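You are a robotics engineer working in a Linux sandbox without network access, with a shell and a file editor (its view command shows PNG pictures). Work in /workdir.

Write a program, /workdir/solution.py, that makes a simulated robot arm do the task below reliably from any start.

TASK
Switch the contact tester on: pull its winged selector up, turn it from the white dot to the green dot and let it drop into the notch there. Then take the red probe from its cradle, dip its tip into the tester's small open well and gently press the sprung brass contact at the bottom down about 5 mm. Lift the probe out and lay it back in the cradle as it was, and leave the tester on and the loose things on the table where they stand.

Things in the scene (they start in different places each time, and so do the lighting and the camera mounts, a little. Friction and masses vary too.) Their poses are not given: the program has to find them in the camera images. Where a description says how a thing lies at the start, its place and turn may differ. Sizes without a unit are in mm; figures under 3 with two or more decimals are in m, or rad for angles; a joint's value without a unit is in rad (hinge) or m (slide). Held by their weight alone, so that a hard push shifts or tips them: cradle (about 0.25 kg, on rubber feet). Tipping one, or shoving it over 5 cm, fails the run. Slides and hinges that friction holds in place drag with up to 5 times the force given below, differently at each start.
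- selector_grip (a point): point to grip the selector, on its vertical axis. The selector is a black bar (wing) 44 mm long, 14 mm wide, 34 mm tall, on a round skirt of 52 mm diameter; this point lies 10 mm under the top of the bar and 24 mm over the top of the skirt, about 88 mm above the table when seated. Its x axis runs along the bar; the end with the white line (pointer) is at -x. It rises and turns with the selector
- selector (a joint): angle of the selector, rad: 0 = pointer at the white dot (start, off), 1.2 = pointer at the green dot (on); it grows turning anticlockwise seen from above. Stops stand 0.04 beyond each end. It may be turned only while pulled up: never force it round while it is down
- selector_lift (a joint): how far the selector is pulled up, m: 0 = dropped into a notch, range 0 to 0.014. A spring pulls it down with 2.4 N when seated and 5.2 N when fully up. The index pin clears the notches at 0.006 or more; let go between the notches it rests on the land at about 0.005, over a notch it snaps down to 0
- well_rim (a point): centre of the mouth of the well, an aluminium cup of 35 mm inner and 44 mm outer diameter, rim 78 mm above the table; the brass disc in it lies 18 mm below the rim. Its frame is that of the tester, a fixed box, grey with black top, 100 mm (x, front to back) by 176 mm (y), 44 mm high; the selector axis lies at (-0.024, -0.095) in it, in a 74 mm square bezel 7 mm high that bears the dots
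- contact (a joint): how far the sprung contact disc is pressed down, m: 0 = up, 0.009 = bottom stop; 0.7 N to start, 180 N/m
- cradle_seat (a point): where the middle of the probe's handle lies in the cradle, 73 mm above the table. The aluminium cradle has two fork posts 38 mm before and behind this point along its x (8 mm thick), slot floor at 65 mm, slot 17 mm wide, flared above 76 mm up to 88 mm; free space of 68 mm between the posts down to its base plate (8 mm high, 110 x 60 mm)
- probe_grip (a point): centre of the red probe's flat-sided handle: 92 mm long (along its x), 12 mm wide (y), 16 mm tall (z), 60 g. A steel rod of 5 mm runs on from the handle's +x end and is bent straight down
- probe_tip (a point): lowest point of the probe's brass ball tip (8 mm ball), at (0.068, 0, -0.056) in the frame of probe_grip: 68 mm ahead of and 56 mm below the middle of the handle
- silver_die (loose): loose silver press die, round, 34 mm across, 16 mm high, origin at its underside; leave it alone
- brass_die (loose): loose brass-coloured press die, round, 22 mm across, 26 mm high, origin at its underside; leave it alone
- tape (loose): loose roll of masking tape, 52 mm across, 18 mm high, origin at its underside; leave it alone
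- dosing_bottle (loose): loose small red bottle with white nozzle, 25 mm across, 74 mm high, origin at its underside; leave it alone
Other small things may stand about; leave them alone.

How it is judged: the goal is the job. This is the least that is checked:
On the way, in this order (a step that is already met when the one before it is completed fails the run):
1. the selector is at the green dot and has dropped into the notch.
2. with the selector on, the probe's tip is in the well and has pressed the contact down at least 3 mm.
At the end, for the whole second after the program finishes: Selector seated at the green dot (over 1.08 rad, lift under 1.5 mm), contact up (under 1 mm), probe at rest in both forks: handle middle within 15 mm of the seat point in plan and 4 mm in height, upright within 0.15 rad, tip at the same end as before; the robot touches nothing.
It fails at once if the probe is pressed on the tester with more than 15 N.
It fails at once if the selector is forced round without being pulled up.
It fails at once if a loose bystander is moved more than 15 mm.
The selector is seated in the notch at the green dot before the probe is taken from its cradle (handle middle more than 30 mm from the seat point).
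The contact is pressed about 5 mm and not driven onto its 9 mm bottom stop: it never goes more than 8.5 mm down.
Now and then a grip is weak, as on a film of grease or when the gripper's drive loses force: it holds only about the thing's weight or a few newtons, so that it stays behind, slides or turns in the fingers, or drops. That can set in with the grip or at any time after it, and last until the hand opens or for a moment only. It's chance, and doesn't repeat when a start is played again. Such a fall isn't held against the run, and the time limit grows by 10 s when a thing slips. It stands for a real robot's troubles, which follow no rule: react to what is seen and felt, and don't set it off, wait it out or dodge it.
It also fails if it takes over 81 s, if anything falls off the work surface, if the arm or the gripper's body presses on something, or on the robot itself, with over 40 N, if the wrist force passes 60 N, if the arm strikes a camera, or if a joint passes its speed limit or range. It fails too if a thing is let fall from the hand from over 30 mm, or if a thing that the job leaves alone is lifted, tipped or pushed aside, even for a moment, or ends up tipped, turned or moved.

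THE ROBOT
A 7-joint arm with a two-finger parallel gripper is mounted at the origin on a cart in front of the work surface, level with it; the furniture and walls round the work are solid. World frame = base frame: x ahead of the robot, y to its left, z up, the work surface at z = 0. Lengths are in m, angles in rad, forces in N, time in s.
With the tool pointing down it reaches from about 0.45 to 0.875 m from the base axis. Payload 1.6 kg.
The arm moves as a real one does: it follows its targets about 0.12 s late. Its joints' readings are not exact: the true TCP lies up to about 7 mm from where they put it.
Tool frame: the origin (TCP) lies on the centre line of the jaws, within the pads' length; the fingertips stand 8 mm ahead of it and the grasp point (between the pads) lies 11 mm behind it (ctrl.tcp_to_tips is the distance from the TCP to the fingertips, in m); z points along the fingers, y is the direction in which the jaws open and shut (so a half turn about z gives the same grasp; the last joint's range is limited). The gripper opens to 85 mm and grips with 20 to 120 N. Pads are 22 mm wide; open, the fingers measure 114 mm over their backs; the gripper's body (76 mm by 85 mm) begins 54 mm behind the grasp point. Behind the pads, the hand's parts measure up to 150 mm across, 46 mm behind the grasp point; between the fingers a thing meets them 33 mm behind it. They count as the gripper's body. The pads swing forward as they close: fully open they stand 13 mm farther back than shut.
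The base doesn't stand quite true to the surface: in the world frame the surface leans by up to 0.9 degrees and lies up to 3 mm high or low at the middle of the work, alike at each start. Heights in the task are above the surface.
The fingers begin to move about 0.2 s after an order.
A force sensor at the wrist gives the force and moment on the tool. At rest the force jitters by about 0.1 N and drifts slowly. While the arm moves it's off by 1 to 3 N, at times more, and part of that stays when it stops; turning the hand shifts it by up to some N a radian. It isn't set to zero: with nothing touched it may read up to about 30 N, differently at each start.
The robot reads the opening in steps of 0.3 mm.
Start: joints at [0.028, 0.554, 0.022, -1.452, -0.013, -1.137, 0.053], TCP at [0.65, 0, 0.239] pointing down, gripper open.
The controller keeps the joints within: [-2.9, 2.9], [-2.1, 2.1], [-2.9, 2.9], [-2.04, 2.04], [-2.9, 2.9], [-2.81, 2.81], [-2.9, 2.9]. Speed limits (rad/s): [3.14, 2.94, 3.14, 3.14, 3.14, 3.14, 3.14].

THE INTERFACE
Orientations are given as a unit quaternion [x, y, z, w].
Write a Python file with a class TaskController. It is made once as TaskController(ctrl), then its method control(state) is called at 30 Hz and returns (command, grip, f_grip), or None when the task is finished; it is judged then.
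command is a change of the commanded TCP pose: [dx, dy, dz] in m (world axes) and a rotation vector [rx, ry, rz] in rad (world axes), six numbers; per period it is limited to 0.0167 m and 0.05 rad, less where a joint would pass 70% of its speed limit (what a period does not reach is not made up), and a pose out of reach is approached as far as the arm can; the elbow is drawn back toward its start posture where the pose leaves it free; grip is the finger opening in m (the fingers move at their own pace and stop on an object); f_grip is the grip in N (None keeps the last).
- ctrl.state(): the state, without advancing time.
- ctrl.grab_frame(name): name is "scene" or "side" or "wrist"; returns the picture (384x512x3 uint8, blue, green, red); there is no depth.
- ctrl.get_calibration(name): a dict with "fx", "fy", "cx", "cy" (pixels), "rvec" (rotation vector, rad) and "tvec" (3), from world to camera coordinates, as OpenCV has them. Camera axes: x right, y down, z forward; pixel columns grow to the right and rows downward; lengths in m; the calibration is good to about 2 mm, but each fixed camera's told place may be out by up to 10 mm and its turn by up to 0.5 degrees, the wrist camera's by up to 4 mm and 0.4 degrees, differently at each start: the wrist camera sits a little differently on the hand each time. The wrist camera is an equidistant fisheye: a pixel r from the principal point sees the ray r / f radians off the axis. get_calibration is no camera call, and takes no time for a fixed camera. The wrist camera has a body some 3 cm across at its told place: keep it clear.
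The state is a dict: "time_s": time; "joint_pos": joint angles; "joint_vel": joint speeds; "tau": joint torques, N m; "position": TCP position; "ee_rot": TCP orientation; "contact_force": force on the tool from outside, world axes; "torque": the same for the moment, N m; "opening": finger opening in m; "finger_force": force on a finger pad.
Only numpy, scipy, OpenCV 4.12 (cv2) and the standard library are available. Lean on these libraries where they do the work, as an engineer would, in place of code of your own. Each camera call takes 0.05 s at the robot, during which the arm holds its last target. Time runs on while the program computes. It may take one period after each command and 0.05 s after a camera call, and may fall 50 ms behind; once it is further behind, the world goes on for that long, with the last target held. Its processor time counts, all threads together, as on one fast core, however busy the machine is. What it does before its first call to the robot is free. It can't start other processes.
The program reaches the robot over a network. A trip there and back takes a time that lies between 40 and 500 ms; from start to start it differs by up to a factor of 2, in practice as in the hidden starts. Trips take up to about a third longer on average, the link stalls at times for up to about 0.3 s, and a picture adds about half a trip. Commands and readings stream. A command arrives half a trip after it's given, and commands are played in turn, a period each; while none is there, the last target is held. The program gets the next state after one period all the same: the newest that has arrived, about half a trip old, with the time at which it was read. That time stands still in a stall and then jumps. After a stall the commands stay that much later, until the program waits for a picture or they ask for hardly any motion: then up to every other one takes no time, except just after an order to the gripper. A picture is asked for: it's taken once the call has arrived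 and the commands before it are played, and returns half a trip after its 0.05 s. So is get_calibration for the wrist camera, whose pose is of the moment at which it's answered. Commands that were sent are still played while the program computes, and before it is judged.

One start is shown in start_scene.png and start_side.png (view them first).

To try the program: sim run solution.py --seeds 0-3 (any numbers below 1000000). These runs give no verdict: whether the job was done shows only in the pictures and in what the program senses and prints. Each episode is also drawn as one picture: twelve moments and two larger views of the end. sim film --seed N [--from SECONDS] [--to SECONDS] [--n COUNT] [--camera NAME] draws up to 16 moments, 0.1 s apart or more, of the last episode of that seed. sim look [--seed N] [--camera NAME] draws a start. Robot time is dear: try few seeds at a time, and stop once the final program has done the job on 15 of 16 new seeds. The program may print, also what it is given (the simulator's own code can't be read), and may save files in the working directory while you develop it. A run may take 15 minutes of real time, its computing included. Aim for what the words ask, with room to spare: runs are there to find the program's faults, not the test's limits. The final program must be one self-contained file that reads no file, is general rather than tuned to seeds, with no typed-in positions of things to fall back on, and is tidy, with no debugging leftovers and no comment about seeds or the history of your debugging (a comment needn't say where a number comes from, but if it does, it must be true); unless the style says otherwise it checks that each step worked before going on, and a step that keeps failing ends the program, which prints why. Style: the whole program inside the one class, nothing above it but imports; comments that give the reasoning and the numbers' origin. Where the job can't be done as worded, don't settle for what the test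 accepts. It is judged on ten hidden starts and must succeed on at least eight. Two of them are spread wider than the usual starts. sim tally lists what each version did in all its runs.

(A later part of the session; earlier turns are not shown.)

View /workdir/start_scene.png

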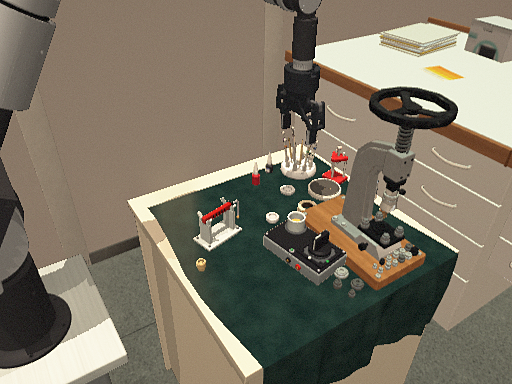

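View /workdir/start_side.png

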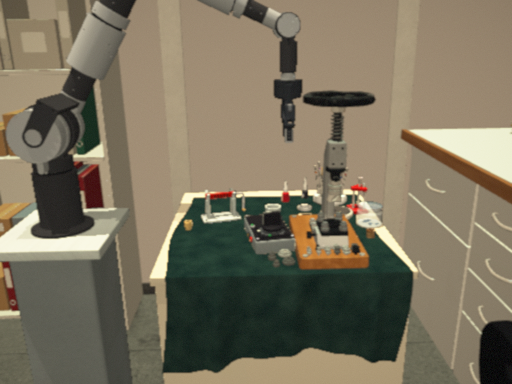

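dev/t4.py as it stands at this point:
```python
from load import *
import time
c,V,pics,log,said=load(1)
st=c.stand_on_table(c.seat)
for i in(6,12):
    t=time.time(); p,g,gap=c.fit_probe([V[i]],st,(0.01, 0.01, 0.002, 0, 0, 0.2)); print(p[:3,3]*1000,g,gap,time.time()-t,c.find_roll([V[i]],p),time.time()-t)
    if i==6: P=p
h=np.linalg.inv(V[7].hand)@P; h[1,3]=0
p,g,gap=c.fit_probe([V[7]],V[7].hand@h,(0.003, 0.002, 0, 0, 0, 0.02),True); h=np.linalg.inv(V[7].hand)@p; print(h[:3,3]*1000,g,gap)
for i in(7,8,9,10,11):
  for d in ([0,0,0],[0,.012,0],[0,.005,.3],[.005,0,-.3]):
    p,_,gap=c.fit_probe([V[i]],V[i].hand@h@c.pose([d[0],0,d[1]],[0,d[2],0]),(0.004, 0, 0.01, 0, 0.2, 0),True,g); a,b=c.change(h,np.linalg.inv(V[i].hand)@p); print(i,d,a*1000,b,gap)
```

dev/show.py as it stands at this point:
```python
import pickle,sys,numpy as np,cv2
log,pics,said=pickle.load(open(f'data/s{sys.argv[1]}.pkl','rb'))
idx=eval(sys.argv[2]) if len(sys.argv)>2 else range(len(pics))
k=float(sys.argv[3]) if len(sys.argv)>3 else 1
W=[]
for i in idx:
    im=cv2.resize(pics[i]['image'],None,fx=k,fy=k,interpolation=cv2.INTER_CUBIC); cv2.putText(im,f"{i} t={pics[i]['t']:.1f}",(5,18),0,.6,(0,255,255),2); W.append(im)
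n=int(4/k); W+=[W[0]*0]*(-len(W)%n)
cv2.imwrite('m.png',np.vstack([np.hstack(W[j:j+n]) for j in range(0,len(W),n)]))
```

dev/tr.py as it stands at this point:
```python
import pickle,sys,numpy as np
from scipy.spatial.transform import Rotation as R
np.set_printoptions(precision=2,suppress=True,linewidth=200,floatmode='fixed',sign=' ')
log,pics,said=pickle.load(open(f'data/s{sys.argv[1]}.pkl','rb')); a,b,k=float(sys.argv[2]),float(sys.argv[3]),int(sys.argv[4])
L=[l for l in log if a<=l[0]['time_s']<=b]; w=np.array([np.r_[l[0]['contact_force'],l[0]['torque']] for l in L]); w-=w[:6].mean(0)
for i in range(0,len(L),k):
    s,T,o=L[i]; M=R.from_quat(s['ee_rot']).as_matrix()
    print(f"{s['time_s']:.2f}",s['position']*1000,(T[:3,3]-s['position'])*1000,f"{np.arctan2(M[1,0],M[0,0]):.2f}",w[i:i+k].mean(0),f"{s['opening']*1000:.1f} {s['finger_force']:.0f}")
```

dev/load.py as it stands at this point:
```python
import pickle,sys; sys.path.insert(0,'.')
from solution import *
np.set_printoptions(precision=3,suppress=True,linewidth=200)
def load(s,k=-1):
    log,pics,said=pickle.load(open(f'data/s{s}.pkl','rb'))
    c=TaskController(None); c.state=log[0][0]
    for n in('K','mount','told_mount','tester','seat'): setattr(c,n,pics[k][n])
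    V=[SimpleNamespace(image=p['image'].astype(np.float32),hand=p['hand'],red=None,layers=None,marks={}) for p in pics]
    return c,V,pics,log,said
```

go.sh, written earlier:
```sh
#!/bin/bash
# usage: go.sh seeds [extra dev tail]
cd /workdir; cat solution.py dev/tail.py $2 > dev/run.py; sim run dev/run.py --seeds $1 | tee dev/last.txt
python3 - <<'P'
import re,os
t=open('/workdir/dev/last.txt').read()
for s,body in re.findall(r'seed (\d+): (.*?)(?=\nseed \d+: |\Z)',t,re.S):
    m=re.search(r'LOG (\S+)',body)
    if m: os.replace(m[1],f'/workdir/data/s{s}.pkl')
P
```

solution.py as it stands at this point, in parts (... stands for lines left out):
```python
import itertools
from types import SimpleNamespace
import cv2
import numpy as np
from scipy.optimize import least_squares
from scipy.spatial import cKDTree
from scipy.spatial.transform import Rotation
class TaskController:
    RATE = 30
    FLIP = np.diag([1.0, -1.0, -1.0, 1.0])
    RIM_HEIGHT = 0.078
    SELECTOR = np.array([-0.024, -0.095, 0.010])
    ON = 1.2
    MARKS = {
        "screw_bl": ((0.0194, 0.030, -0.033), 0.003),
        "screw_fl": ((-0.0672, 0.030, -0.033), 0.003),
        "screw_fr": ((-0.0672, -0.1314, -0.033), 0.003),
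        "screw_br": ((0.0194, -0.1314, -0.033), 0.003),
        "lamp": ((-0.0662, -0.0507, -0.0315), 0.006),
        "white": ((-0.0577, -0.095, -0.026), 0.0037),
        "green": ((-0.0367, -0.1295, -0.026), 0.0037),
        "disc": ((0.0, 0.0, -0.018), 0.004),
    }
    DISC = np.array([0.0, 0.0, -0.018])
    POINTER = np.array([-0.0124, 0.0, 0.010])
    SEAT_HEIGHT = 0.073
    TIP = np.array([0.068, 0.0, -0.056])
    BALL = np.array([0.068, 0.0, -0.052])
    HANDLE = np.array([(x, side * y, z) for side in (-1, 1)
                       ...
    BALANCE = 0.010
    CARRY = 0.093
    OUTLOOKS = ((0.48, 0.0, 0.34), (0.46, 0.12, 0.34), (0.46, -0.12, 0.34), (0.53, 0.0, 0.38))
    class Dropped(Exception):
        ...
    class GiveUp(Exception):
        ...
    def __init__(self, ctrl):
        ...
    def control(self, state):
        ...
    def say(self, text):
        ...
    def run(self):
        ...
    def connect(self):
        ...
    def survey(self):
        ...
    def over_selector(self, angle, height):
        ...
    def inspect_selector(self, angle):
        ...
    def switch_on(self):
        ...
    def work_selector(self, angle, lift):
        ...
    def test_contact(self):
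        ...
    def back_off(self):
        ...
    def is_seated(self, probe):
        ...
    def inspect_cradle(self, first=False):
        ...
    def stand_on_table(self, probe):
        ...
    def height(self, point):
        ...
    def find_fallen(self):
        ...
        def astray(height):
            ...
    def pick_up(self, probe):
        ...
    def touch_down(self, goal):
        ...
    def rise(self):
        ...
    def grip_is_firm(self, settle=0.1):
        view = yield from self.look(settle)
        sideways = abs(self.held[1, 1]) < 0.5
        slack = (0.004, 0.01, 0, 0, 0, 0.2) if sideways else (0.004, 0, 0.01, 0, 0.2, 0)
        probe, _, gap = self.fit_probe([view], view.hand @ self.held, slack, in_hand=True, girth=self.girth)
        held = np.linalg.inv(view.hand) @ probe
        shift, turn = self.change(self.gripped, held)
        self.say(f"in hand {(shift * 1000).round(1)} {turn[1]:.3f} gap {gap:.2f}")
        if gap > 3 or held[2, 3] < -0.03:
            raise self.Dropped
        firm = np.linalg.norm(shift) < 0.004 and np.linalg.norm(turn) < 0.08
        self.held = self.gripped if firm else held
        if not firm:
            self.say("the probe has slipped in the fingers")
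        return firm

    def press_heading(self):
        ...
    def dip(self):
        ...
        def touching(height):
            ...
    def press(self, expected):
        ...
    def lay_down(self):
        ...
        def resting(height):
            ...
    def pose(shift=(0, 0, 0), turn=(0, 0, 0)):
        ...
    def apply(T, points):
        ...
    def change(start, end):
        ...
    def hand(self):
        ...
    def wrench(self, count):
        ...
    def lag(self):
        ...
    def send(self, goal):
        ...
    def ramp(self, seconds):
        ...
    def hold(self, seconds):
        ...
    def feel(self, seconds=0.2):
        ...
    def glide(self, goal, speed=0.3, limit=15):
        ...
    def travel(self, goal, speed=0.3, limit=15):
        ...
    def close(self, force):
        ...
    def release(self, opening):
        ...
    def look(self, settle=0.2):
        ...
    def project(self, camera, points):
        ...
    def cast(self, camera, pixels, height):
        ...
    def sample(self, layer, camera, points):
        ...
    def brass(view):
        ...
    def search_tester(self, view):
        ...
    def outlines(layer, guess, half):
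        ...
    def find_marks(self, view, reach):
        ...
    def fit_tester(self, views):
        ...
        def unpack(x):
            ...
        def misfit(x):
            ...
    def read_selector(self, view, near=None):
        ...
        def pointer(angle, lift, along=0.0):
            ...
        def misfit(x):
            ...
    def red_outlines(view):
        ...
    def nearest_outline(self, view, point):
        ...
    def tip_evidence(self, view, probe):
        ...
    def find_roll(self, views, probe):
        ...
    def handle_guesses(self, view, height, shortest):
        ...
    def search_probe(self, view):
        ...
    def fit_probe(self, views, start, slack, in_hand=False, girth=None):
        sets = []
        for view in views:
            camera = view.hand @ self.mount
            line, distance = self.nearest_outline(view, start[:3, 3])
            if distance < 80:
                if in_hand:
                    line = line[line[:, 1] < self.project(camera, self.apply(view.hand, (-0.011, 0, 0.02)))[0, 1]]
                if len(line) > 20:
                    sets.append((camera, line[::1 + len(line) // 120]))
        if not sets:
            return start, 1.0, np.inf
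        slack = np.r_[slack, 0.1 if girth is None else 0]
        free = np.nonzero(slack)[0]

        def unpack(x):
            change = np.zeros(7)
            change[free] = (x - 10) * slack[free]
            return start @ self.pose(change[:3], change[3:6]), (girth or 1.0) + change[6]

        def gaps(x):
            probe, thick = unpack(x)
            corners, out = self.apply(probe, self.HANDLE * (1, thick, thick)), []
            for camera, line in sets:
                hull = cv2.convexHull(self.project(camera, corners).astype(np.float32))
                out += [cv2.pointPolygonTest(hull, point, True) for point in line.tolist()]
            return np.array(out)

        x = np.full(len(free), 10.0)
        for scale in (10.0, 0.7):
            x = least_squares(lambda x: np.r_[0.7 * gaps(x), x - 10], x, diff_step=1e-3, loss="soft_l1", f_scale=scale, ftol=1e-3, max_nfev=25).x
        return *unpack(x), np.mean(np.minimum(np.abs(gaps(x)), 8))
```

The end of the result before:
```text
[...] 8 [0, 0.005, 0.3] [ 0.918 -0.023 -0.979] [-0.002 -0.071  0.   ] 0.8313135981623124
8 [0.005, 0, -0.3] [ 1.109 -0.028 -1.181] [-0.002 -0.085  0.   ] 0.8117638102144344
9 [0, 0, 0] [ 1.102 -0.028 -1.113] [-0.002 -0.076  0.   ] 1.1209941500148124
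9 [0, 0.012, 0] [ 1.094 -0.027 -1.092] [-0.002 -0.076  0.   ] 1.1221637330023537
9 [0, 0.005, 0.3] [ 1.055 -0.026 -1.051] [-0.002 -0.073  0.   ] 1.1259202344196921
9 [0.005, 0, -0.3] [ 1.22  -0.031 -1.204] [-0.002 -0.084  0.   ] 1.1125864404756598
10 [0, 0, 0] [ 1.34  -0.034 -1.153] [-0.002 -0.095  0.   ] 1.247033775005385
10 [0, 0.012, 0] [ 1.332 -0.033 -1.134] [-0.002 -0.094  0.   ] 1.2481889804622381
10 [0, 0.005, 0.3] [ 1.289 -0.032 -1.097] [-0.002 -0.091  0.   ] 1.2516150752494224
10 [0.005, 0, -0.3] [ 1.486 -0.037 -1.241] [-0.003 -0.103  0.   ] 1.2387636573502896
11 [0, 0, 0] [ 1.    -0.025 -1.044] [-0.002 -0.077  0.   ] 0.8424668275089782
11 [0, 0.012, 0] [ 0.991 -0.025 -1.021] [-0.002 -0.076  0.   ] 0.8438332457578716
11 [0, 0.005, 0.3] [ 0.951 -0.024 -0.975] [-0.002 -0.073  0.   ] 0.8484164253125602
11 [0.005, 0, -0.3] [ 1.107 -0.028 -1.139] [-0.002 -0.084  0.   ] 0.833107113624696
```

```bash
cd /workdir; python3 - <<'E'
s=open('solution.py').read()
s=s.replace('''                    line = line[line[:, 1] < self.project(camera, self.apply(view.hand, (-0.011, 0, 0.02)))[0, 1]]
''','''                    x, y, _ = self.cast(self.mount, line, 0.02).T
                    line = line[(x > 0.016) | ((x > -0.025) & (y * self.mount[1, 3] < 0))]
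''')
s=s.replace('''        self.say(f"in hand {(shift * 1000).round(1)} {turn[1]:.3f} gap {gap:.2f}")
''','''        was, now = (self.project(self.mount, self.apply(pose, (0.04, 0, 0)))[0] for pose in (self.gripped, held))
        self.say(f"in hand {(shift * 1000).round(1)} {turn[1]:.3f} px {(now - was).round(1)} gap {gap:.2f}")
''').replace("firm = np.linalg.norm(shift) < 0.004 and np.linalg.norm(turn) < 0.08","firm = np.linalg.norm(now - was) < 2.5 and np.linalg.norm(shift) < 0.005 and np.linalg.norm(turn) < 0.15")
open('solution.py','w').write(s)
E
python3 dev/t4.py | awk 'NR<4||NR%2==0'; ./go.sh 0,14,18
```

```text
[586.154  52.519  74.767] 0.9903748152438927 0.20690908156370602 0.02164769172668457 (np.float64(0.0), np.float32(2.9140625)) 0.04694485664367676
[586.121  53.425  74.712] 0.986570329725256 0.23070851541239548 0.016441822052001953 (np.float64(0.0), np.float32(2.9140625)) 0.04003643989562988
[ 0.595  0.418 21.298] 1.030775404600914 0.48554439317844555
7 [0, 0, 0] [ 0.048 -0.    -0.055] [-0.    -0.004  0.   ] 0.48558507147435165
7 [0, 0.005, 0.3] [ 0.015 -0.    -0.005] [-0.    -0.001  0.   ] 0.4841817332084271
8 [0, 0, 0] [ 0.305 -0.001 -0.054] [-0.    -0.022  0.   ] 0.40949744071850686
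8 [0, 0.005, 0.3] [ 0.285 -0.001 -0.026] [-0.   -0.02  0.  ] 0.4091846554088267
9 [0, 0, 0] [ 0.335 -0.001 -0.013] [-0.    -0.015  0.   ] 0.8065620717545879
9 [0, 0.005, 0.3] [ 0.304 -0.001  0.03 ] [-0.    -0.012  0.   ] 0.8062642022110103
10 [0, 0, 0] [ 0.504 -0.002 -0.027] [-0.   -0.03  0.  ] 0.9970797458292626
10 [0, 0.005, 0.3] [ 0.472 -0.002  0.01 ] [-0.    -0.028  0.   ] 0.9961998635095439
11 [0, 0, 0] [ 0.29  -0.001 -0.019] [-0.   -0.02  0.  ] 0.43886501124118904
11 [0, 0.005, 0.3] [ 0.254 -0.001  0.022] [-0.    -0.018  0.   ] 0.4399544852167835
seed 0: ran (37.46 s, 0.23 s of it while the program computed)
  peaks (forces smoothed over 0.04 s; joint_speed as a share of its limit): {'wrist_N': 9.54, 'joint_speed': 0.32}
  printed:
      1.5 s  tester [485.4 191.4  76.9] [-5. -3.] mount [ 0.   0.  -0.1 -0.4  0.1  0. ] n 6 rms 1.08
      1.5 s  probe evidence [2.94, 0.25]
      3.6 s  tester [490.1 190.8  78. ] [ -9. -10.] mount [-0.6 -2.8 -0.5  2.1  0.3  0.8] n 8 rms 0.64
      5.8 s  tester [489.5 190.8  77.9] [-11.  -9.] mount [-1.4 -2.9 -0.5  1.   1.7  0.9] n 6 rms 0.60
      5.8 s  selector at 0.00 rad, 0.3 mm up
      8.1 s  closed to 0.0137 26.4
      9.2 s  pulled [ 1.41 -5.55 -5.12 -1.09 -0.31 -0.02] None
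     11.3 s  turned [-2.25 -7.66 -5.54 -1.6  -0.16 -0.09]
     13.9 s  tester [489.4 190.8  77.9] [-11. -11.] mount [-1.4 -2.9 -0.5  0.9  1.7  0.7] n 7 rms 0.69
     13.9 s  selector at 1.21 rad, 1.4 mm up
     16.8 s  cradle [ 0.0035 -0.0005  0.0012] gap 0.35 roll 0.00 2.81
     18.9 s  closed to 0.0111 51.6
     19.2 s  held [-0.0115 -0.0002  0.0119] girth 1.06 gap 0.43
     19.8 s  in hand [ 0.  0. -0.] -0.005 px [-0.   0.1] gap 0.34
     21.0 s  in hand [0.2 0.  0.4] -0.003 px [-0.2  0.1] gap 0.28
     22.8 s  in hand [ 0.4  0.  -0.1] -0.018 px [-0.2 -0.4] gap 0.37
     22.8 s  tester [489.5 190.7  77.7] [-11. -12.] mount [-1.7 -2.9 -0.5  0.9  3.1  2. ] n 7 rms 0.62
     28.0 s  in hand [1.4 0.  0.5] -0.061 px [-0.9 -0.8] gap 0.43
     28.0 s  contact met -2.2 mm from where it was seen, pressed 5.0 mm with 1.5 N
     28.9 s  in hand [0.9 0.  1.2] -0.020 px [-0.6 -0.5] gap 0.37
     30.9 s  in hand [0.6 0.  1.7] 0.001 px [-0.5  0.1] gap 0.28
     33.9 s  short 0.0002
     36.0 s  cradle [0.0013 0.0007 0.0007] gap 0.35 roll 0.00 2.92
     36.0 s  done
    LOG /workdir/data/r731c43.pkl
seed 14: ran (43.97 s, 0.2 s of it while the program computed)
  peaks (forces smoothed over 0.04 s; joint_speed as a share of its limit): {'wrist_N': 10.53, 'joint_speed': 0.7}
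  printed:
      1.5 s  tester [426.1 -34.2  75. ] [-11.  -6.] mount [ 0.   0.1 -0.3 -0.8  0.4  0.1] n 8 rms 0.46
      1.5 s  probe evidence [2.89, 0.0]
      3.9 s  tester [430.3 -33.4  76.9] [-10.  -7.] mount [-0.4 -2.3 -0.6  1.5  0.4 -0.4] n 8 rms 0.55
      6.1 s  tester [429.5 -33.4  76.5] [-10.  -4.] mount [-1.3 -2.4 -0.6  0.1  1.8 -0.5] n 6 rms 0.55
      6.1 s  selector at 0.01 rad, 0.8 mm up
      8.4 s  closed to 0.0137 28.3
      9.5 s  pulled [ 2.09 -4.66 -4.92 -0.94 -0.4  -0.03] [0.02318571 0.01253784]
     11.7 s  turned [-0.23 -5.09 -4.97 -1.19 -0.    0.02]
     14.2 s  tester [429.4 -33.4  76.5] [-10.  -5.] mount [-1.3 -2.4 -0.6 -0.4  1.7 -1.2] n 7 rms 0.65
     14.2 s  selector at 1.20 rad, 1.4 mm up
     17.4 s  cradle [0.0012 0.0009 0.0004] gap 0.38 roll 0.00 2.89
     20.5 s  closed to 0.0111 50.5
     20.7 s  held [-0.0112  0.0005  0.0119] girth 1.01 gap 0.44
     21.3 s  in hand [-0.3  0.   0.1] 0.013 px [0.1 0.4] gap 0.43
     22.5 s  in hand [ 0.5 -0.  -0.2] -0.029 px [-0.3 -0.4] gap 0.32
     24.1 s  off [-0.0032 -0.0021  0.0002] [-0.003 -0.001 -0.   ]
     24.8 s  in hand [ 0.1 -0.   0.1] 0.004 px [ 0.  -0.4] gap 0.43
     24.8 s  tester [429.6 -33.4  76.2] [-6. -8.] mount [-1.4 -2.6 -0.6 -0.   2.3 -1.3] n 6 rms 0.51
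     26.0 s  off [-0.0027 -0.001  -0.0025] [-0.004  0.005 -0.003]
     26.5 s  off [-0.0005  0.0011  0.0012] [ 0.002 -0.005  0.001]
     31.2 s  in hand [ 1.3 -0.   0.1] -0.036 px [-0.5 -1.8] gap 0.58
     31.2 s  contact met -2.4 mm from where it was seen, pressed 4.1 mm with 1.5 N
     32.1 s  in hand [ 0.6 -0.   0.3] -0.002 px [-0.1 -1.2] gap 0.48
     34.6 s  off [-0.0031 -0.0004 -0.0014] [-0.    -0.001 -0.001]
     36.2 s  in hand [ 0.9 -0.   0.2] -0.027 px [-0.4 -1. ] gap 0.33
     40.2 s  short -0.0001
     42.5 s  cradle [ 0.0014 -0.0001  0.0002] gap 0.38 roll 0.00 2.89
     42.5 s  done
    LOG /workdir/data/r4bfebd.pkl
seed 18: ran (67.74 s, 0.3 s of it while the program computed)
  peaks (forces smoothed over 0.04 s; joint_speed as a share of its limit): {'wrist_N': 8.39, 'joint_speed': 0.5}
  printed:
      1.6 s  tester [455.2 -63.1  78.4] [-5. -9.] mount [-0.  -0.   0.  -0.3  0.5  0.1] n 8 rms 0.38
      1.6 s  probe evidence [2.54, 0.93]
      4.0 s  tester [460.  -61.9  78.8] [-5. -9.] mount [-1.  -2.8 -0.4  2.7  0.5 -0.8] n 7 rms 0.81
      6.3 s  tester [459.1 -61.8  78.4] [-11.  -3.] mount [-1.4 -2.7 -0.4  1.6  1.5 -1.6] n 7 rms 1.00
      6.3 s  selector at 0.00 rad, 1.5 mm up
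      8.6 s  closed to 0.0134 27.6
      9.7 s  pulled [ 0.77 -5.43 -5.31 -1.05 -0.12 -0.03] None
     11.9 s  turned [-1.77 -6.18 -5.49 -1.3   0.29 -0.04]
     14.6 s  tester [458.9 -61.8  78.4] [-11.  -5.] mount [-1.3 -3.  -0.1  0.2  1.2 -3.3] n 5 rms 1.08
     14.6 s  selector at 1.18 rad, 1.7 mm up
     18.5 s  cradle [ 0.0011  0.0027 -0.0017] gap 0.35 roll 0.00 3.00
     21.6 s  closed to 0.0111 50.4
     21.9 s  held [-0.0112  0.0004  0.0118] girth 1.05 gap 0.53
     22.6 s  in hand [-0.2  0.   0.8] 0.020 px [0.  0.4] gap 0.48
     23.8 s  in hand [ 0.3 -0.  -0.1] -0.022 px [-0.2 -0.1] gap 0.63
     26.1 s  in hand [ 0.3 -0.   1.3] 0.012 px [-0.3  0.1] gap 0.35
     26.1 s  tester [458.8 -61.7  78.2] [-8. -5.] mount [-1.6 -3.2 -0.3  0.1  1.7 -4.9] n 6 rms 0.61
     32.6 s  in hand [ 0.3 -0.  -3. ] -0.208 px [-1.5  6.3] gap 0.93
     32.6 s  the probe has slipped in the fingers
     32.6 s  contact met -8.0 mm from where it was seen, pressed 5.1 mm with 0.3 N
     33.5 s  in hand [ 0.  -0.  -3.2] -0.207 px [-1.4  6.8] gap 0.56
     33.5 s  the probe has slipped in the fingers
     36.7 s  in hand [-0.3  0.  -4.1] -0.208 px [-1.1  6.9] gap 0.67
     36.7 s  the probe has slipped in the fingers
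     40.7 s  short -0.0005
     42.5 s  off [-0.0005 -0.0006 -0.0013] [-0.002  0.001 -0.   ]
     43.0 s  off [0.0005 0.0008 0.0016] [ 0.003 -0.001  0.001]
     43.9 s  cradle [ 0.0015  0.0004 -0.0004] gap 0.37 roll 0.00 2.89
     46.0 s  closed to 0.0111 51.5
     46.3 s  held [-0.0116  0.0005  0.0113] girth 1.06 gap 0.52
     47.0 s  in hand [-0.3 -0.   0.1] 0.011 px [0.1 0.4] gap 0.39
     48.2 s  in hand [ 0.2  0.  -0.7] -0.030 px [-0.1  0. ] gap 0.53
     50.5 s  in hand [-0.3 -0.  -3.9] -0.060 px [ 0.4 -0.3] gap 0.33
     50.5 s  tester [458.8 -61.7  78.1] [-10.  -5.] mount [-1.5 -3.1 -0.3  0.3  1.7 -4.3] n 6 rms 0.65
     55.9 s  in hand [-0. -0. -4.] -0.075 px [ 0.3 -0.6] gap 0.47
     55.9 s  contact met -2.8 mm from where it was seen, pressed 5.0 mm with 1.5 N
     56.9 s  in hand [-0.3 -0.  -3.9] -0.059 px [ 0.5 -0.3] gap 0.33
     60.2 s  in hand [-0.1 -0.  -5.8] -0.105 px [ 0.5 -0.7] gap 0.50
     60.2 s  the probe has slipped in the fingers
     64.1 s  short -0.0007
     66.3 s  cradle [ 0.0012 -0.     -0.0003] gap 0.35 roll 0.00 2.95
     66.3 s  done
    LOG /workdir/data/rb249a1.pkl
seed 0 drawn, picture: /workdir/pics/film_6_0.png
seed 14 drawn, picture: /workdir/pics/film_6_14.png
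seed 18 drawn, picture: /workdir/pics/film_6_18.png
3 run
```

```bash
cd /workdir; python3 dev/show.py 18; python3 dev/tr.py 18 27.3 33 6;  python3 dev/tr.py 18 52 56 6; python3 dev/tr.py 14 26.5 31.4 6
```

View /workdir/m.png

```text
27.30 [402.06 -64.72 110.38] [-0.27  0.24  0.46] 0.04 [ 0.00  0.00  0.00  0.00 -0.00  0.00] 11.6 18
27.49 [402.23 -64.57 110.47] [-0.04 -0.08 -0.06] 0.04 [ 0.16  0.06  0.03 -0.00 -0.00  0.00] 11.6 18
27.70 [401.97 -64.51 110.52] [ 0.23 -0.15 -0.11] 0.04 [ 0.14  0.07  0.16  0.00 -0.00 -0.00] 11.6 18
27.90 [401.87 -64.53 110.51] [ 0.32 -0.12 -0.94] 0.04 [ 0.14  0.02  0.09  0.01 -0.01 -0.00] 11.6 18
28.10 [402.12 -64.52 110.59] [ 0.07 -0.14 -2.02] 0.04 [ 0.04  0.01  0.21  0.01  0.00 -0.00] 11.6 18
28.30 [402.03 -64.50 109.35] [ 0.17 -0.15 -1.78] 0.04 [ 0.21 -0.01  0.13  0.00  0.00  0.00] 11.6 18
28.50 [401.91 -64.57 108.08] [ 0.28 -0.08 -1.50] 0.04 [ 0.16  0.17  0.11  0.01  0.00 -0.00] 11.6 18
28.70 [401.88 -64.56 107.04] [ 0.31 -0.09 -1.47] 0.04 [ 0.07 -0.05  0.11 -0.00 -0.01  0.00] 11.6 18
28.90 [401.75 -64.58 105.99] [ 0.45 -0.07 -1.42] 0.04 [ 0.04 -0.11  0.11 -0.00 -0.01 -0.00] 11.6 18
29.10 [401.77 -64.57 104.98] [ 0.42 -0.08 -1.41] 0.04 [ 0.14 -0.20  0.12 -0.00 -0.00 -0.00] 11.6 18
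29.30 [401.78 -64.61 103.99] [ 0.41 -0.05 -1.42] 0.04 [ 0.14 -0.01  0.42  0.01  0.00 -0.00] 11.6 18
29.50 [401.81 -64.62 102.99] [ 0.38 -0.03 -1.42] 0.04 [ 0.17  0.16  0.23  0.01  0.00 -0.01] 11.6 18
29.70 [401.87 -64.65 102.02] [ 0.32 -0.01 -1.44] 0.04 [-0.02  0.08  0.43  0.01 -0.00 -0.00] 11.6 18
29.90 [401.90 -64.69 101.01] [ 0.30  0.04 -1.44] 0.04 [ 0.24 -0.05  0.35  0.00 -0.00 -0.01] 11.6 18
30.09 [401.93 -64.71 100.06] [ 0.26  0.06 -1.49] 0.04 [ 0.11 -0.06  0.33  0.00  0.00  0.00] 11.6 18
30.29 [401.91 -64.62  99.06] [ 0.29 -0.03 -1.48] 0.04 [ 0.03 -0.06  0.27 -0.00 -0.00 -0.00] 11.6 18
30.50 [401.88 -64.59  98.03] [ 0.32 -0.06 -1.45] 0.04 [ 0.09 -0.13  0.25 -0.00 -0.00  0.00] 11.6 18
30.69 [401.89 -64.59  97.07] [ 0.31 -0.06 -1.50] 0.04 [ 0.10  0.11  0.47 -0.00 -0.01  0.00] 11.6 18
30.89 [401.89 -64.58  96.07] [ 0.31 -0.07 -1.49] 0.04 [ 0.05 -0.16  0.38  0.01 -0.00 -0.00] 11.6 18
31.09 [401.91 -64.57  95.08] [ 0.28 -0.08 -1.50] 0.04 [ 0.04 -0.22  0.55  0.01 -0.00  0.01] 11.6 18
31.30 [401.93 -64.57  94.04] [ 0.26 -0.08 -1.47] 0.04 [ 0.03 -0.27  0.27  0.01  0.00  0.00] 11.6 18
31.49 [401.76 -64.59  93.03] [ 0.44 -0.06 -1.46] 0.04 [ 0.08 -0.14  0.46  0.01 -0.00  0.00] 11.6 18
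31.69 [401.76 -64.58  92.04] [ 0.43 -0.08 -1.30] 0.04 [ 0.02 -0.06  0.46  0.00 -0.00  0.00] 11.6 18
31.90 [401.74 -64.58  91.01] [ 0.46 -0.07 -0.27] 0.04 [-0.00 -0.03  0.44 -0.00  0.00  0.01] 11.6 18
32.09 [401.73 -64.59  90.75] [ 0.46 -0.07 -0.01] 0.04 [-0.04 -0.01  0.41  0.00  0.01  0.00] 11.6 18
32.29 [401.75 -64.57  90.74] [ 0.45 -0.08 -0.00] 0.04 [-0.06  0.03  0.39 -0.00  0.01 -0.00] 11.6 18
32.74 [401.75 -64.59  90.75] [ 0.44 -0.07 15.70] 0.04 [-0.01  0.06 -0.29  0.00 -0.00 -0.00] 11.6 18
32.93 [400.21 -64.32  96.46] [ 1.98 -0.33 37.73] 0.04 [ 0.25 -0.41 -0.73 -0.00 -0.00 -0.01] 11.6 18
52.02 [402.36 -64.84 111.08] [ 0.10 -0.27 -0.22] 0.04 [ 0.00 -0.00  0.00  0.00  0.00  0.00] 10.9 55
52.23 [402.25 -64.80 111.05] [ 0.21 -0.31 -0.86] 0.04 [-0.06 -0.07 -0.06 -0.01  0.00 -0.00] 10.9 55
52.42 [402.41 -64.67 111.10] [ 0.05 -0.44 -1.92] 0.04 [-0.08 -0.14  0.03 -0.01 -0.00 -0.00] 10.9 55
52.62 [402.44 -64.77 110.14] [ 0.02 -0.34 -1.95] 0.04 [ 0.07 -0.22  0.05 -0.00  0.01  0.01] 10.9 55
52.82 [402.26 -64.83 108.82] [ 0.20 -0.29 -1.63] 0.04 [ 0.01 -0.17 -0.03 -0.00 -0.00  0.01] 10.9 55
53.02 [402.25 -64.85 107.74] [ 0.21 -0.26 -1.55] 0.04 [-0.03 -0.05  0.05 -0.00  0.01 -0.00] 10.9 55
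53.22 [402.12 -64.84 106.73] [ 0.34 -0.27 -1.54] 0.04 [ 0.15  0.00  0.18 -0.00  0.00 -0.00] 10.9 55
53.42 [402.15 -64.87 105.70] [ 0.31 -0.24 -1.51] 0.04 [-0.01 -0.12 -0.03 -0.01  0.00 -0.00] 10.9 55
53.62 [402.13 -64.88 104.72] [ 0.33 -0.23 -1.53] 0.04 [ 0.03 -0.29  0.03 -0.00  0.01  0.00] 10.9 55
53.82 [402.17 -64.90 103.74] [ 0.29 -0.21 -1.55] 0.04 [ 0.00 -0.32  0.12 -0.01  0.00  0.00] 10.9 55
54.02 [402.22 -64.91 102.70] [ 0.24 -0.20 -1.51] 0.04 [-0.07 -0.22  0.09 -0.00  0.00  0.00] 10.9 55
54.23 [402.24 -64.94 101.70] [ 0.22 -0.17 -1.52] 0.04 [-0.16  0.01  0.47 -0.00 -0.01  0.01] 10.9 55
54.42 [402.28 -65.00 100.73] [ 0.18 -0.11 -1.54] 0.04 [-0.19 -0.13  1.01  0.00 -0.02 -0.00] 10.9 55
54.62 [402.29 -64.98  99.78] [ 0.17 -0.13 -1.60] 0.04 [ 0.24 -0.29  1.10 -0.03 -0.06 -0.01] 10.9 55
54.83 [402.28 -64.92  98.73] [ 0.18 -0.19 -1.54] 0.04 [ 0.24 -0.16  1.29 -0.04 -0.08 -0.01] 10.9 55
55.02 [402.26 -64.91  97.73] [ 0.20 -0.20 -1.37] 0.04 [-0.00 -0.20  1.38 -0.04 -0.09 -0.02] 10.9 55
55.23 [402.25 -64.89  96.75] [ 0.21 -0.22 -0.39] 0.04 [ 0.13 -0.13  1.33 -0.03 -0.12 -0.01] 10.9 55
55.42 [402.22 -64.86  96.47] [ 0.24 -0.25 -0.12] 0.04 [ 0.02 -0.40  1.45 -0.04 -0.11 -0.01] 10.9 55
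55.62 [402.24 -64.88  96.48] [ 0.22 -0.23 -0.13] 0.04 [ 0.16 -0.24  1.46 -0.02 -0.13  0.00] 10.9 55
26.50 [373.77 -43.57 107.69] [-0.51  1.10  1.23] 0.16 [ 0.00  0.00 -0.00 -0.00  0.00 -0.00] 11.1 50
26.70 [373.77 -43.52 107.69] [-0.50  1.05  1.23] 0.16 [-0.11 -0.24 -0.07  0.01  0.00  0.00] 11.1 50
26.90 [374.22 -43.02 108.51] [-0.95  0.55  0.41] 0.16 [-0.26 -0.10  0.12  0.00 -0.01  0.01] 11.1 50
27.10 [374.44 -43.12 109.14] [-0.09  0.04 -0.29] 0.16 [-0.24 -0.15 -0.00  0.00 -0.01  0.01] 11.1 50
27.30 [374.55 -42.79 109.32] [-0.20 -0.29 -0.47] 0.16 [ 0.04  0.03 -0.06 -0.00 -0.00 -0.00] 11.1 50
27.50 [374.57 -42.61 109.39] [-0.22 -0.46 -1.37] 0.16 [ 0.07  0.08  0.11 -0.01  0.00 -0.00] 11.1 50
27.70 [374.90 -42.54 109.34] [-0.56 -0.53 -2.32] 0.16 [-0.28 -0.05  0.06  0.00  0.01 -0.00] 11.1 50
27.90 [375.26 -42.28 108.84] [-0.91 -0.79 -2.82] 0.16 [-0.19  0.06 -0.02 -0.00 -0.00  0.00] 11.1 50
28.10 [375.29 -42.11 107.22] [-0.94 -0.97 -2.20] 0.16 [-0.09  0.05  0.10  0.00  0.01 -0.00] 11.1 50
28.30 [375.45 -42.21 106.08] [-1.10 -0.86 -2.06] 0.16 [-0.24 -0.02  0.31  0.01  0.01 -0.00] 11.1 50
28.50 [375.63 -42.58 105.10] [-1.28 -0.50 -2.08] 0.16 [-0.08  0.05  0.20 -0.00  0.00  0.00] 11.1 50
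28.70 [375.82 -42.73 104.14] [-1.47 -0.35 -2.12] 0.16 [-0.09  0.09  0.16  0.00  0.01 -0.00] 11.1 50
28.90 [376.02 -42.78 103.19] [-1.68 -0.29 -2.18] 0.16 [-0.05  0.12  0.25 -0.00  0.00 -0.00] 11.1 50
29.10 [376.23 -42.82 102.26] [-1.88 -0.26 -2.24] 0.16 [-0.06 -0.05  0.16 -0.00  0.01 -0.01] 11.1 50
29.30 [376.44 -42.84 101.31] [-2.10 -0.24 -2.29] 0.16 [-0.04 -0.01  0.21  0.01  0.01  0.00] 11.1 50
29.50 [376.65 -42.85 100.35] [-2.30 -0.23 -2.34] 0.16 [-0.04 -0.03  0.32 -0.00 -0.00  0.00] 11.1 50
29.70 [376.84 -42.88  99.41] [-2.49 -0.20 -2.39] 0.16 [-0.24  0.08  0.77  0.01  0.00 -0.00] 11.1 50
29.90 [377.04 -42.90  98.52] [-2.70 -0.18 -2.51] 0.16 [-0.31 -0.09  0.99  0.00 -0.00  0.00] 11.1 50
30.10 [377.24 -42.97  97.54] [-2.89 -0.11 -2.53] 0.16 [-0.46 -0.01  1.12  0.01 -0.00 -0.00] 11.1 50
30.30 [377.43 -42.97  96.59] [-3.09 -0.10 -2.57] 0.16 [-0.50  0.04  1.32  0.01 -0.00 -0.00] 11.1 50
30.50 [377.63 -42.99  95.65] [-3.28 -0.09 -1.63] 0.16 [-0.50  0.08  1.53  0.01 -0.01  0.00] 11.1 50
30.70 [377.66 -42.98  95.44] [-3.31 -0.09 -1.42] 0.16 [-0.44  0.08  1.49  0.01  0.01  0.00] 11.1 50
30.90 [377.65 -42.98  95.41] [-3.30 -0.09 -1.39] 0.16 [-0.50  0.12  1.66  0.02  0.00  0.00] 11.1 50
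31.29 [377.63 -43.00  95.44] [-3.29 -0.07  7.95] 0.16 [-0.48  0.08  1.32  0.02 -0.01  0.00] 11.1 50
```

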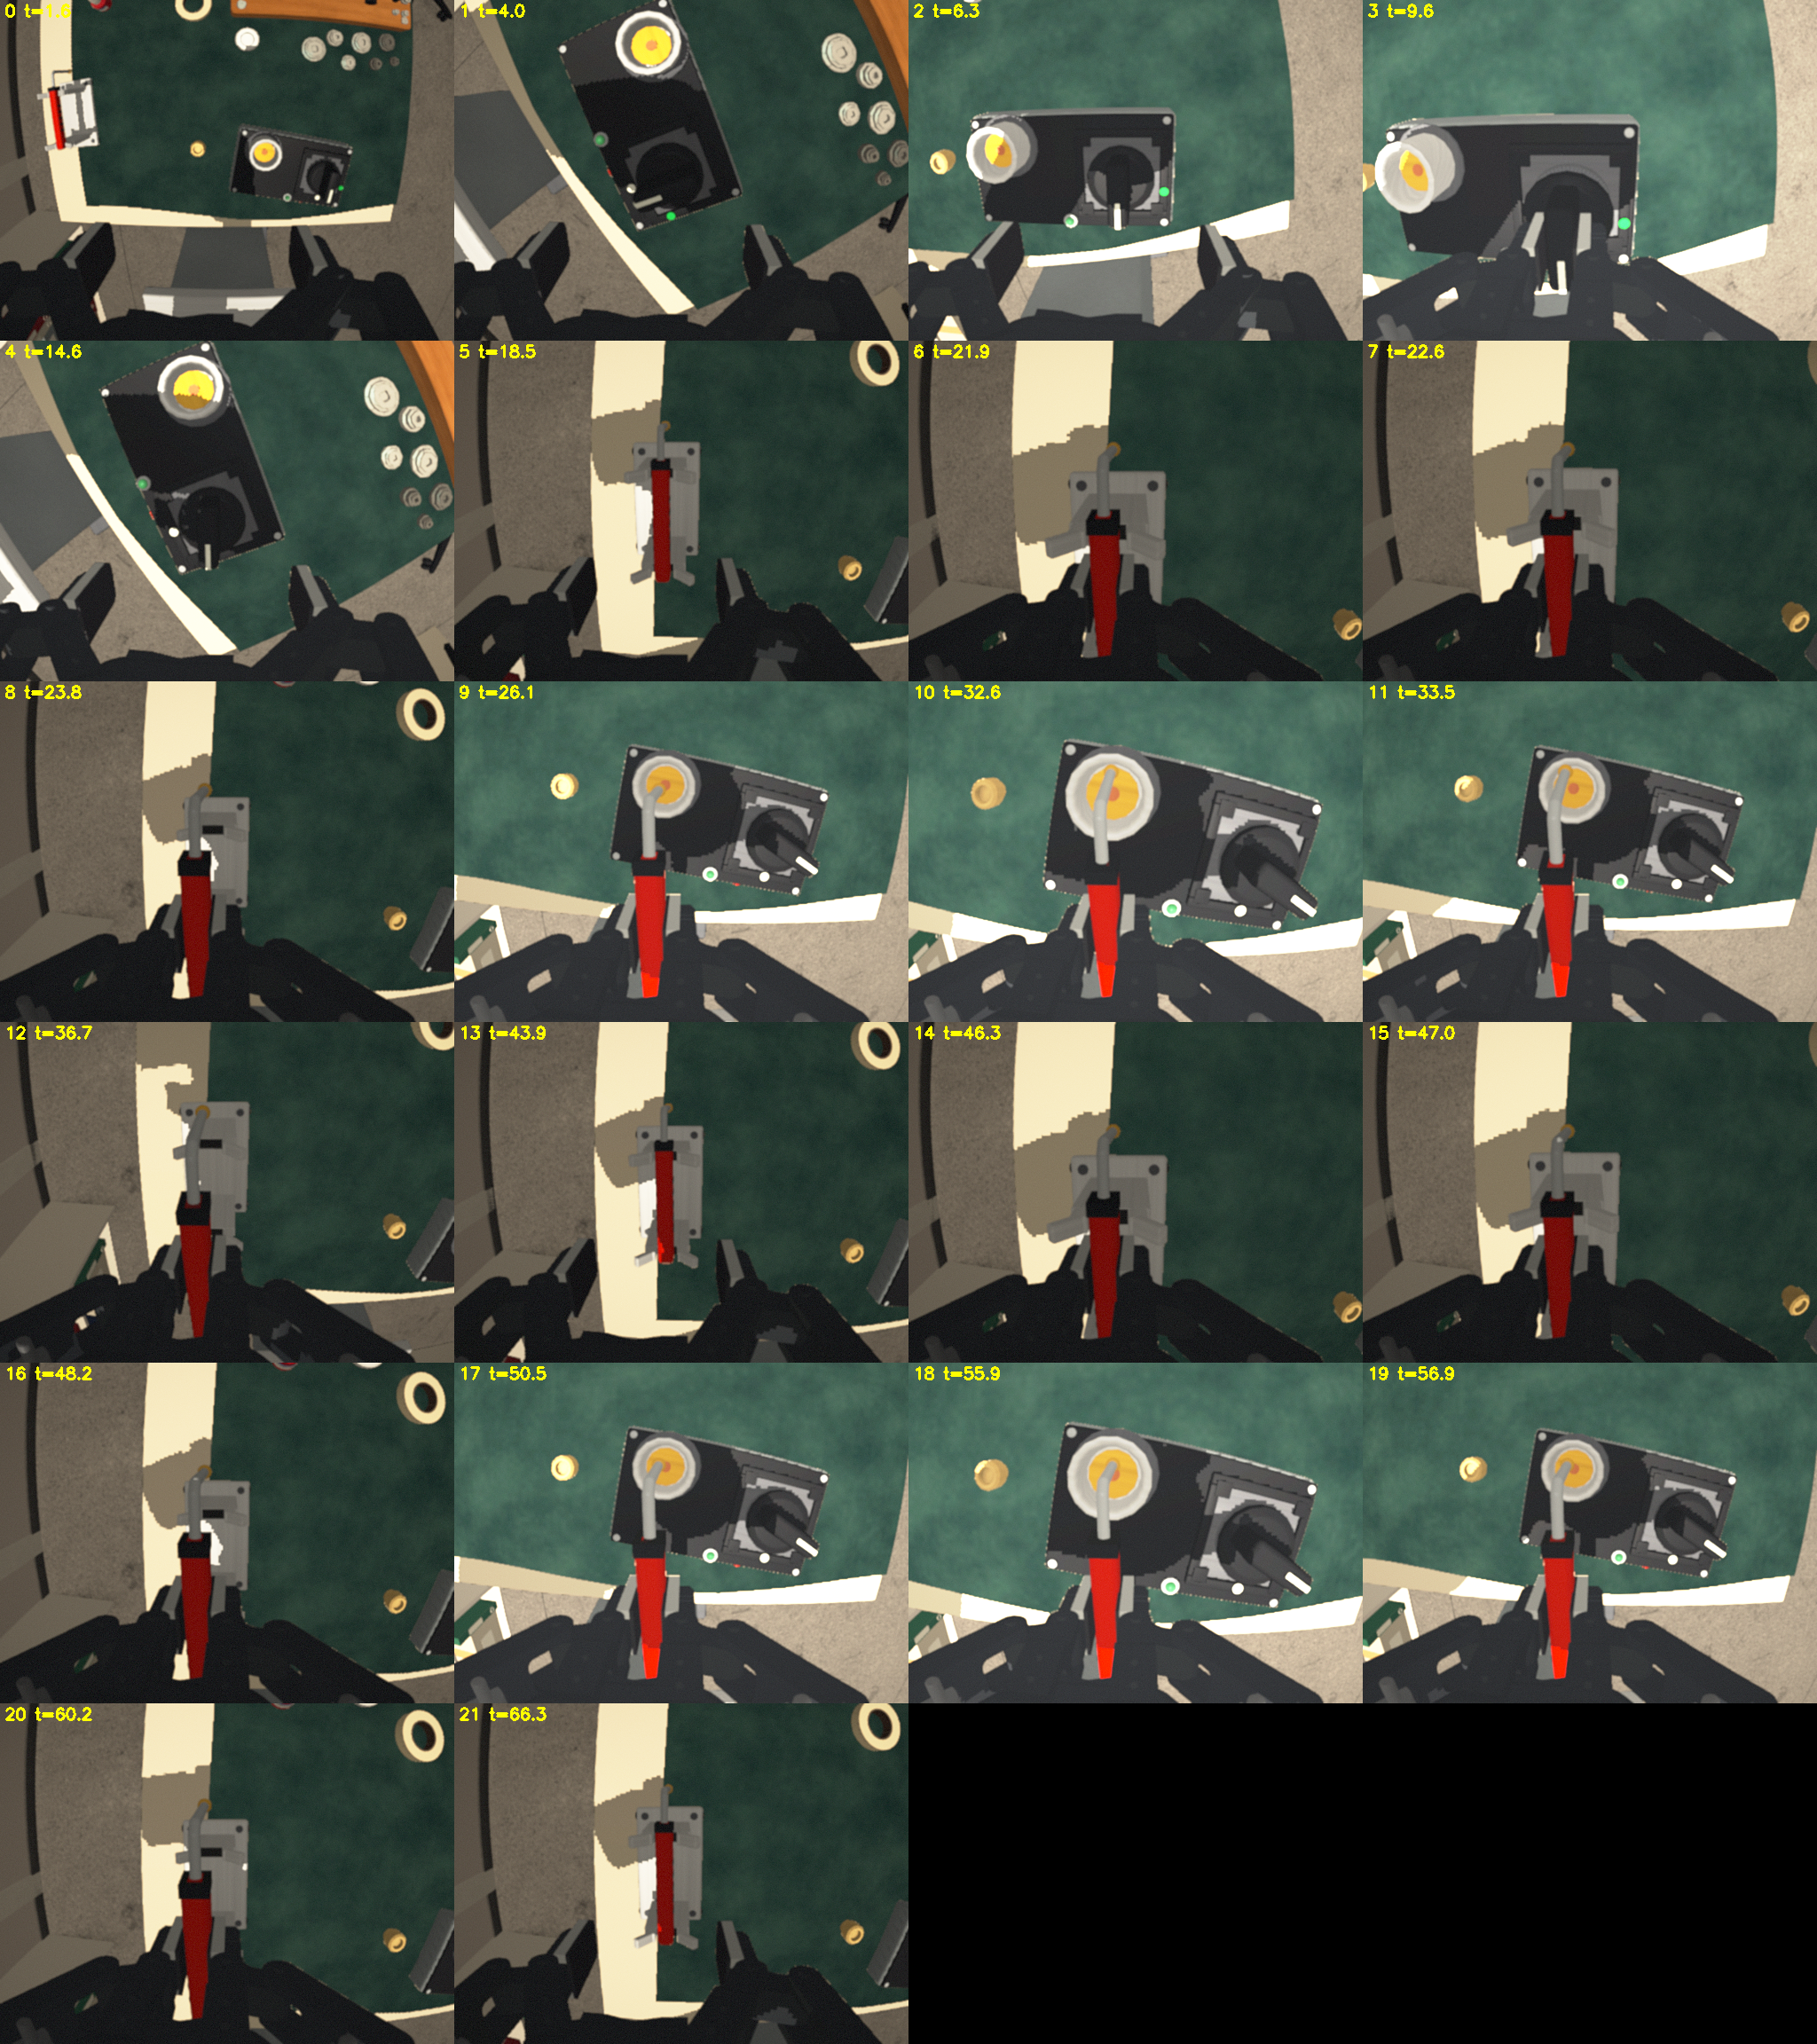

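```bash
cd /workdir; python3 - <<'E'
import pickle,numpy as np
for s in(18,0):
    log,pics,said=pickle.load(open(f'data/s{s}.pkl','rb')); last=None
    for st,T,o in log:
        k=(st['finger_force'],st['opening'])
        if last is None or abs(k[0]-last[0])>1.5: print(f"{st['time_s']:.2f}:{k[0]:.1f}/{k[1]*1000:.1f}",end=' '); last=k
    print('\n')
E
cat > dev/ba.py <<'E'
from load import *
seeds=[int(a) for a in sys.argv[1:]]; D=[]
names=list(TaskController.MARKS)
for s in seeds:
    c,V,pics,log,said=load(s); vs=[]
    for v,p in zip(V,pics):
        if np.linalg.norm(v.hand[:2,3]-c.tester[:2,3])<.16 and v.hand[2,3]<.2:
            c.find_marks(v,.004)
            if len(v.marks)>=4: vs.append(v)
    D.append((c,vs[:7]))
M0=np.array([TaskController.MARKS[n][0] for n in names])
def res(x):
    M=M0+x[:24].reshape(8,3); out=[x[:24]/.0015,(M[7]-[0,0,-.018])/[1e-4,1e-4,1e-4],[(M[:4,2]-M[:4,2].mean())[k]/1e-4 for k in range(4)],[(M[0,1]-M[1,1]+M[3,1]-M[2,1])/1e-4,(M[0,0]-M[3,0]+M[1,0]-M[2,0])/1e-4]]; o=24
    for c,vs in D:
        T=c.tester@c.pose(x[o:o+3],x[o+3:o+6]); m=c.told_mount@c.pose(x[o+6:o+9],x[o+9:o+12]); out+=[x[o+6:o+9]/.003,x[o+9:o+12]/.005]; o+=12
        for v in vs:
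            out.append(((c.project(c.pose(x[o:o+3])@v.hand@m,c.apply(T,M[[names.index(n) for n in v.marks]]))-np.array(list(v.marks.values())))/.25).ravel()); out.append(x[o:o+3]/.0004); o+=3
    return np.concatenate(out)
n=24+sum(12+3*len(vs) for c,vs in D)
r=least_squares(res,np.zeros(n),x_scale=.001,loss='soft_l1',ftol=1e-5); M=M0+r.x[:24].reshape(8,3); print(r.fun.std())
for n,m in zip(names,M): print(n,m*1000)
for k in(5,6): d=M[k]-TaskController.SELECTOR; print(np.hypot(*d[:2]),np.arctan2(-d[1],-d[0]))
E
python3 dev/ba.py 0 1 14 18
```

```text
0.00:0.0/85.5 8.50:27.7/13.4 8.93:26.2/13.4 12.81:5.8/14.2 12.84:0.0/18.2 21.52:52.2/11.1 21.56:50.5/11.1 21.91:18.6/11.6 41.08:0.3/12.1 45.91:7.1/11.6 45.95:51.5/11.1 49.17:21.8/11.6 49.20:8.9/11.9 49.23:6.5/11.9 49.27:54.8/10.9 64.43:30.7/11.4 64.47:0.0/15.7 

0.00:0.0/85.5 7.97:27.2/13.7 8.37:25.2/13.7 12.24:0.0/15.9 18.85:51.5/11.1 34.20:0.0/13.7 

0.8130264602790389
screw_bl [ 19.284  30.381 -33.284]
screw_fl [-67.497  30.364 -33.295]
screw_fr [ -67.562 -130.956  -33.267]
screw_br [  19.33  -130.929  -33.294]
lamp [-66.544 -50.28  -32.175]
white [-58.194 -95.697 -28.057]
green [ -37.01  -129.315  -26.856]
disc [  0.009  -0.007 -17.983]
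0.03420081062115984 0.020387201908345625
0.036698629078854905 1.2084042260232062
```

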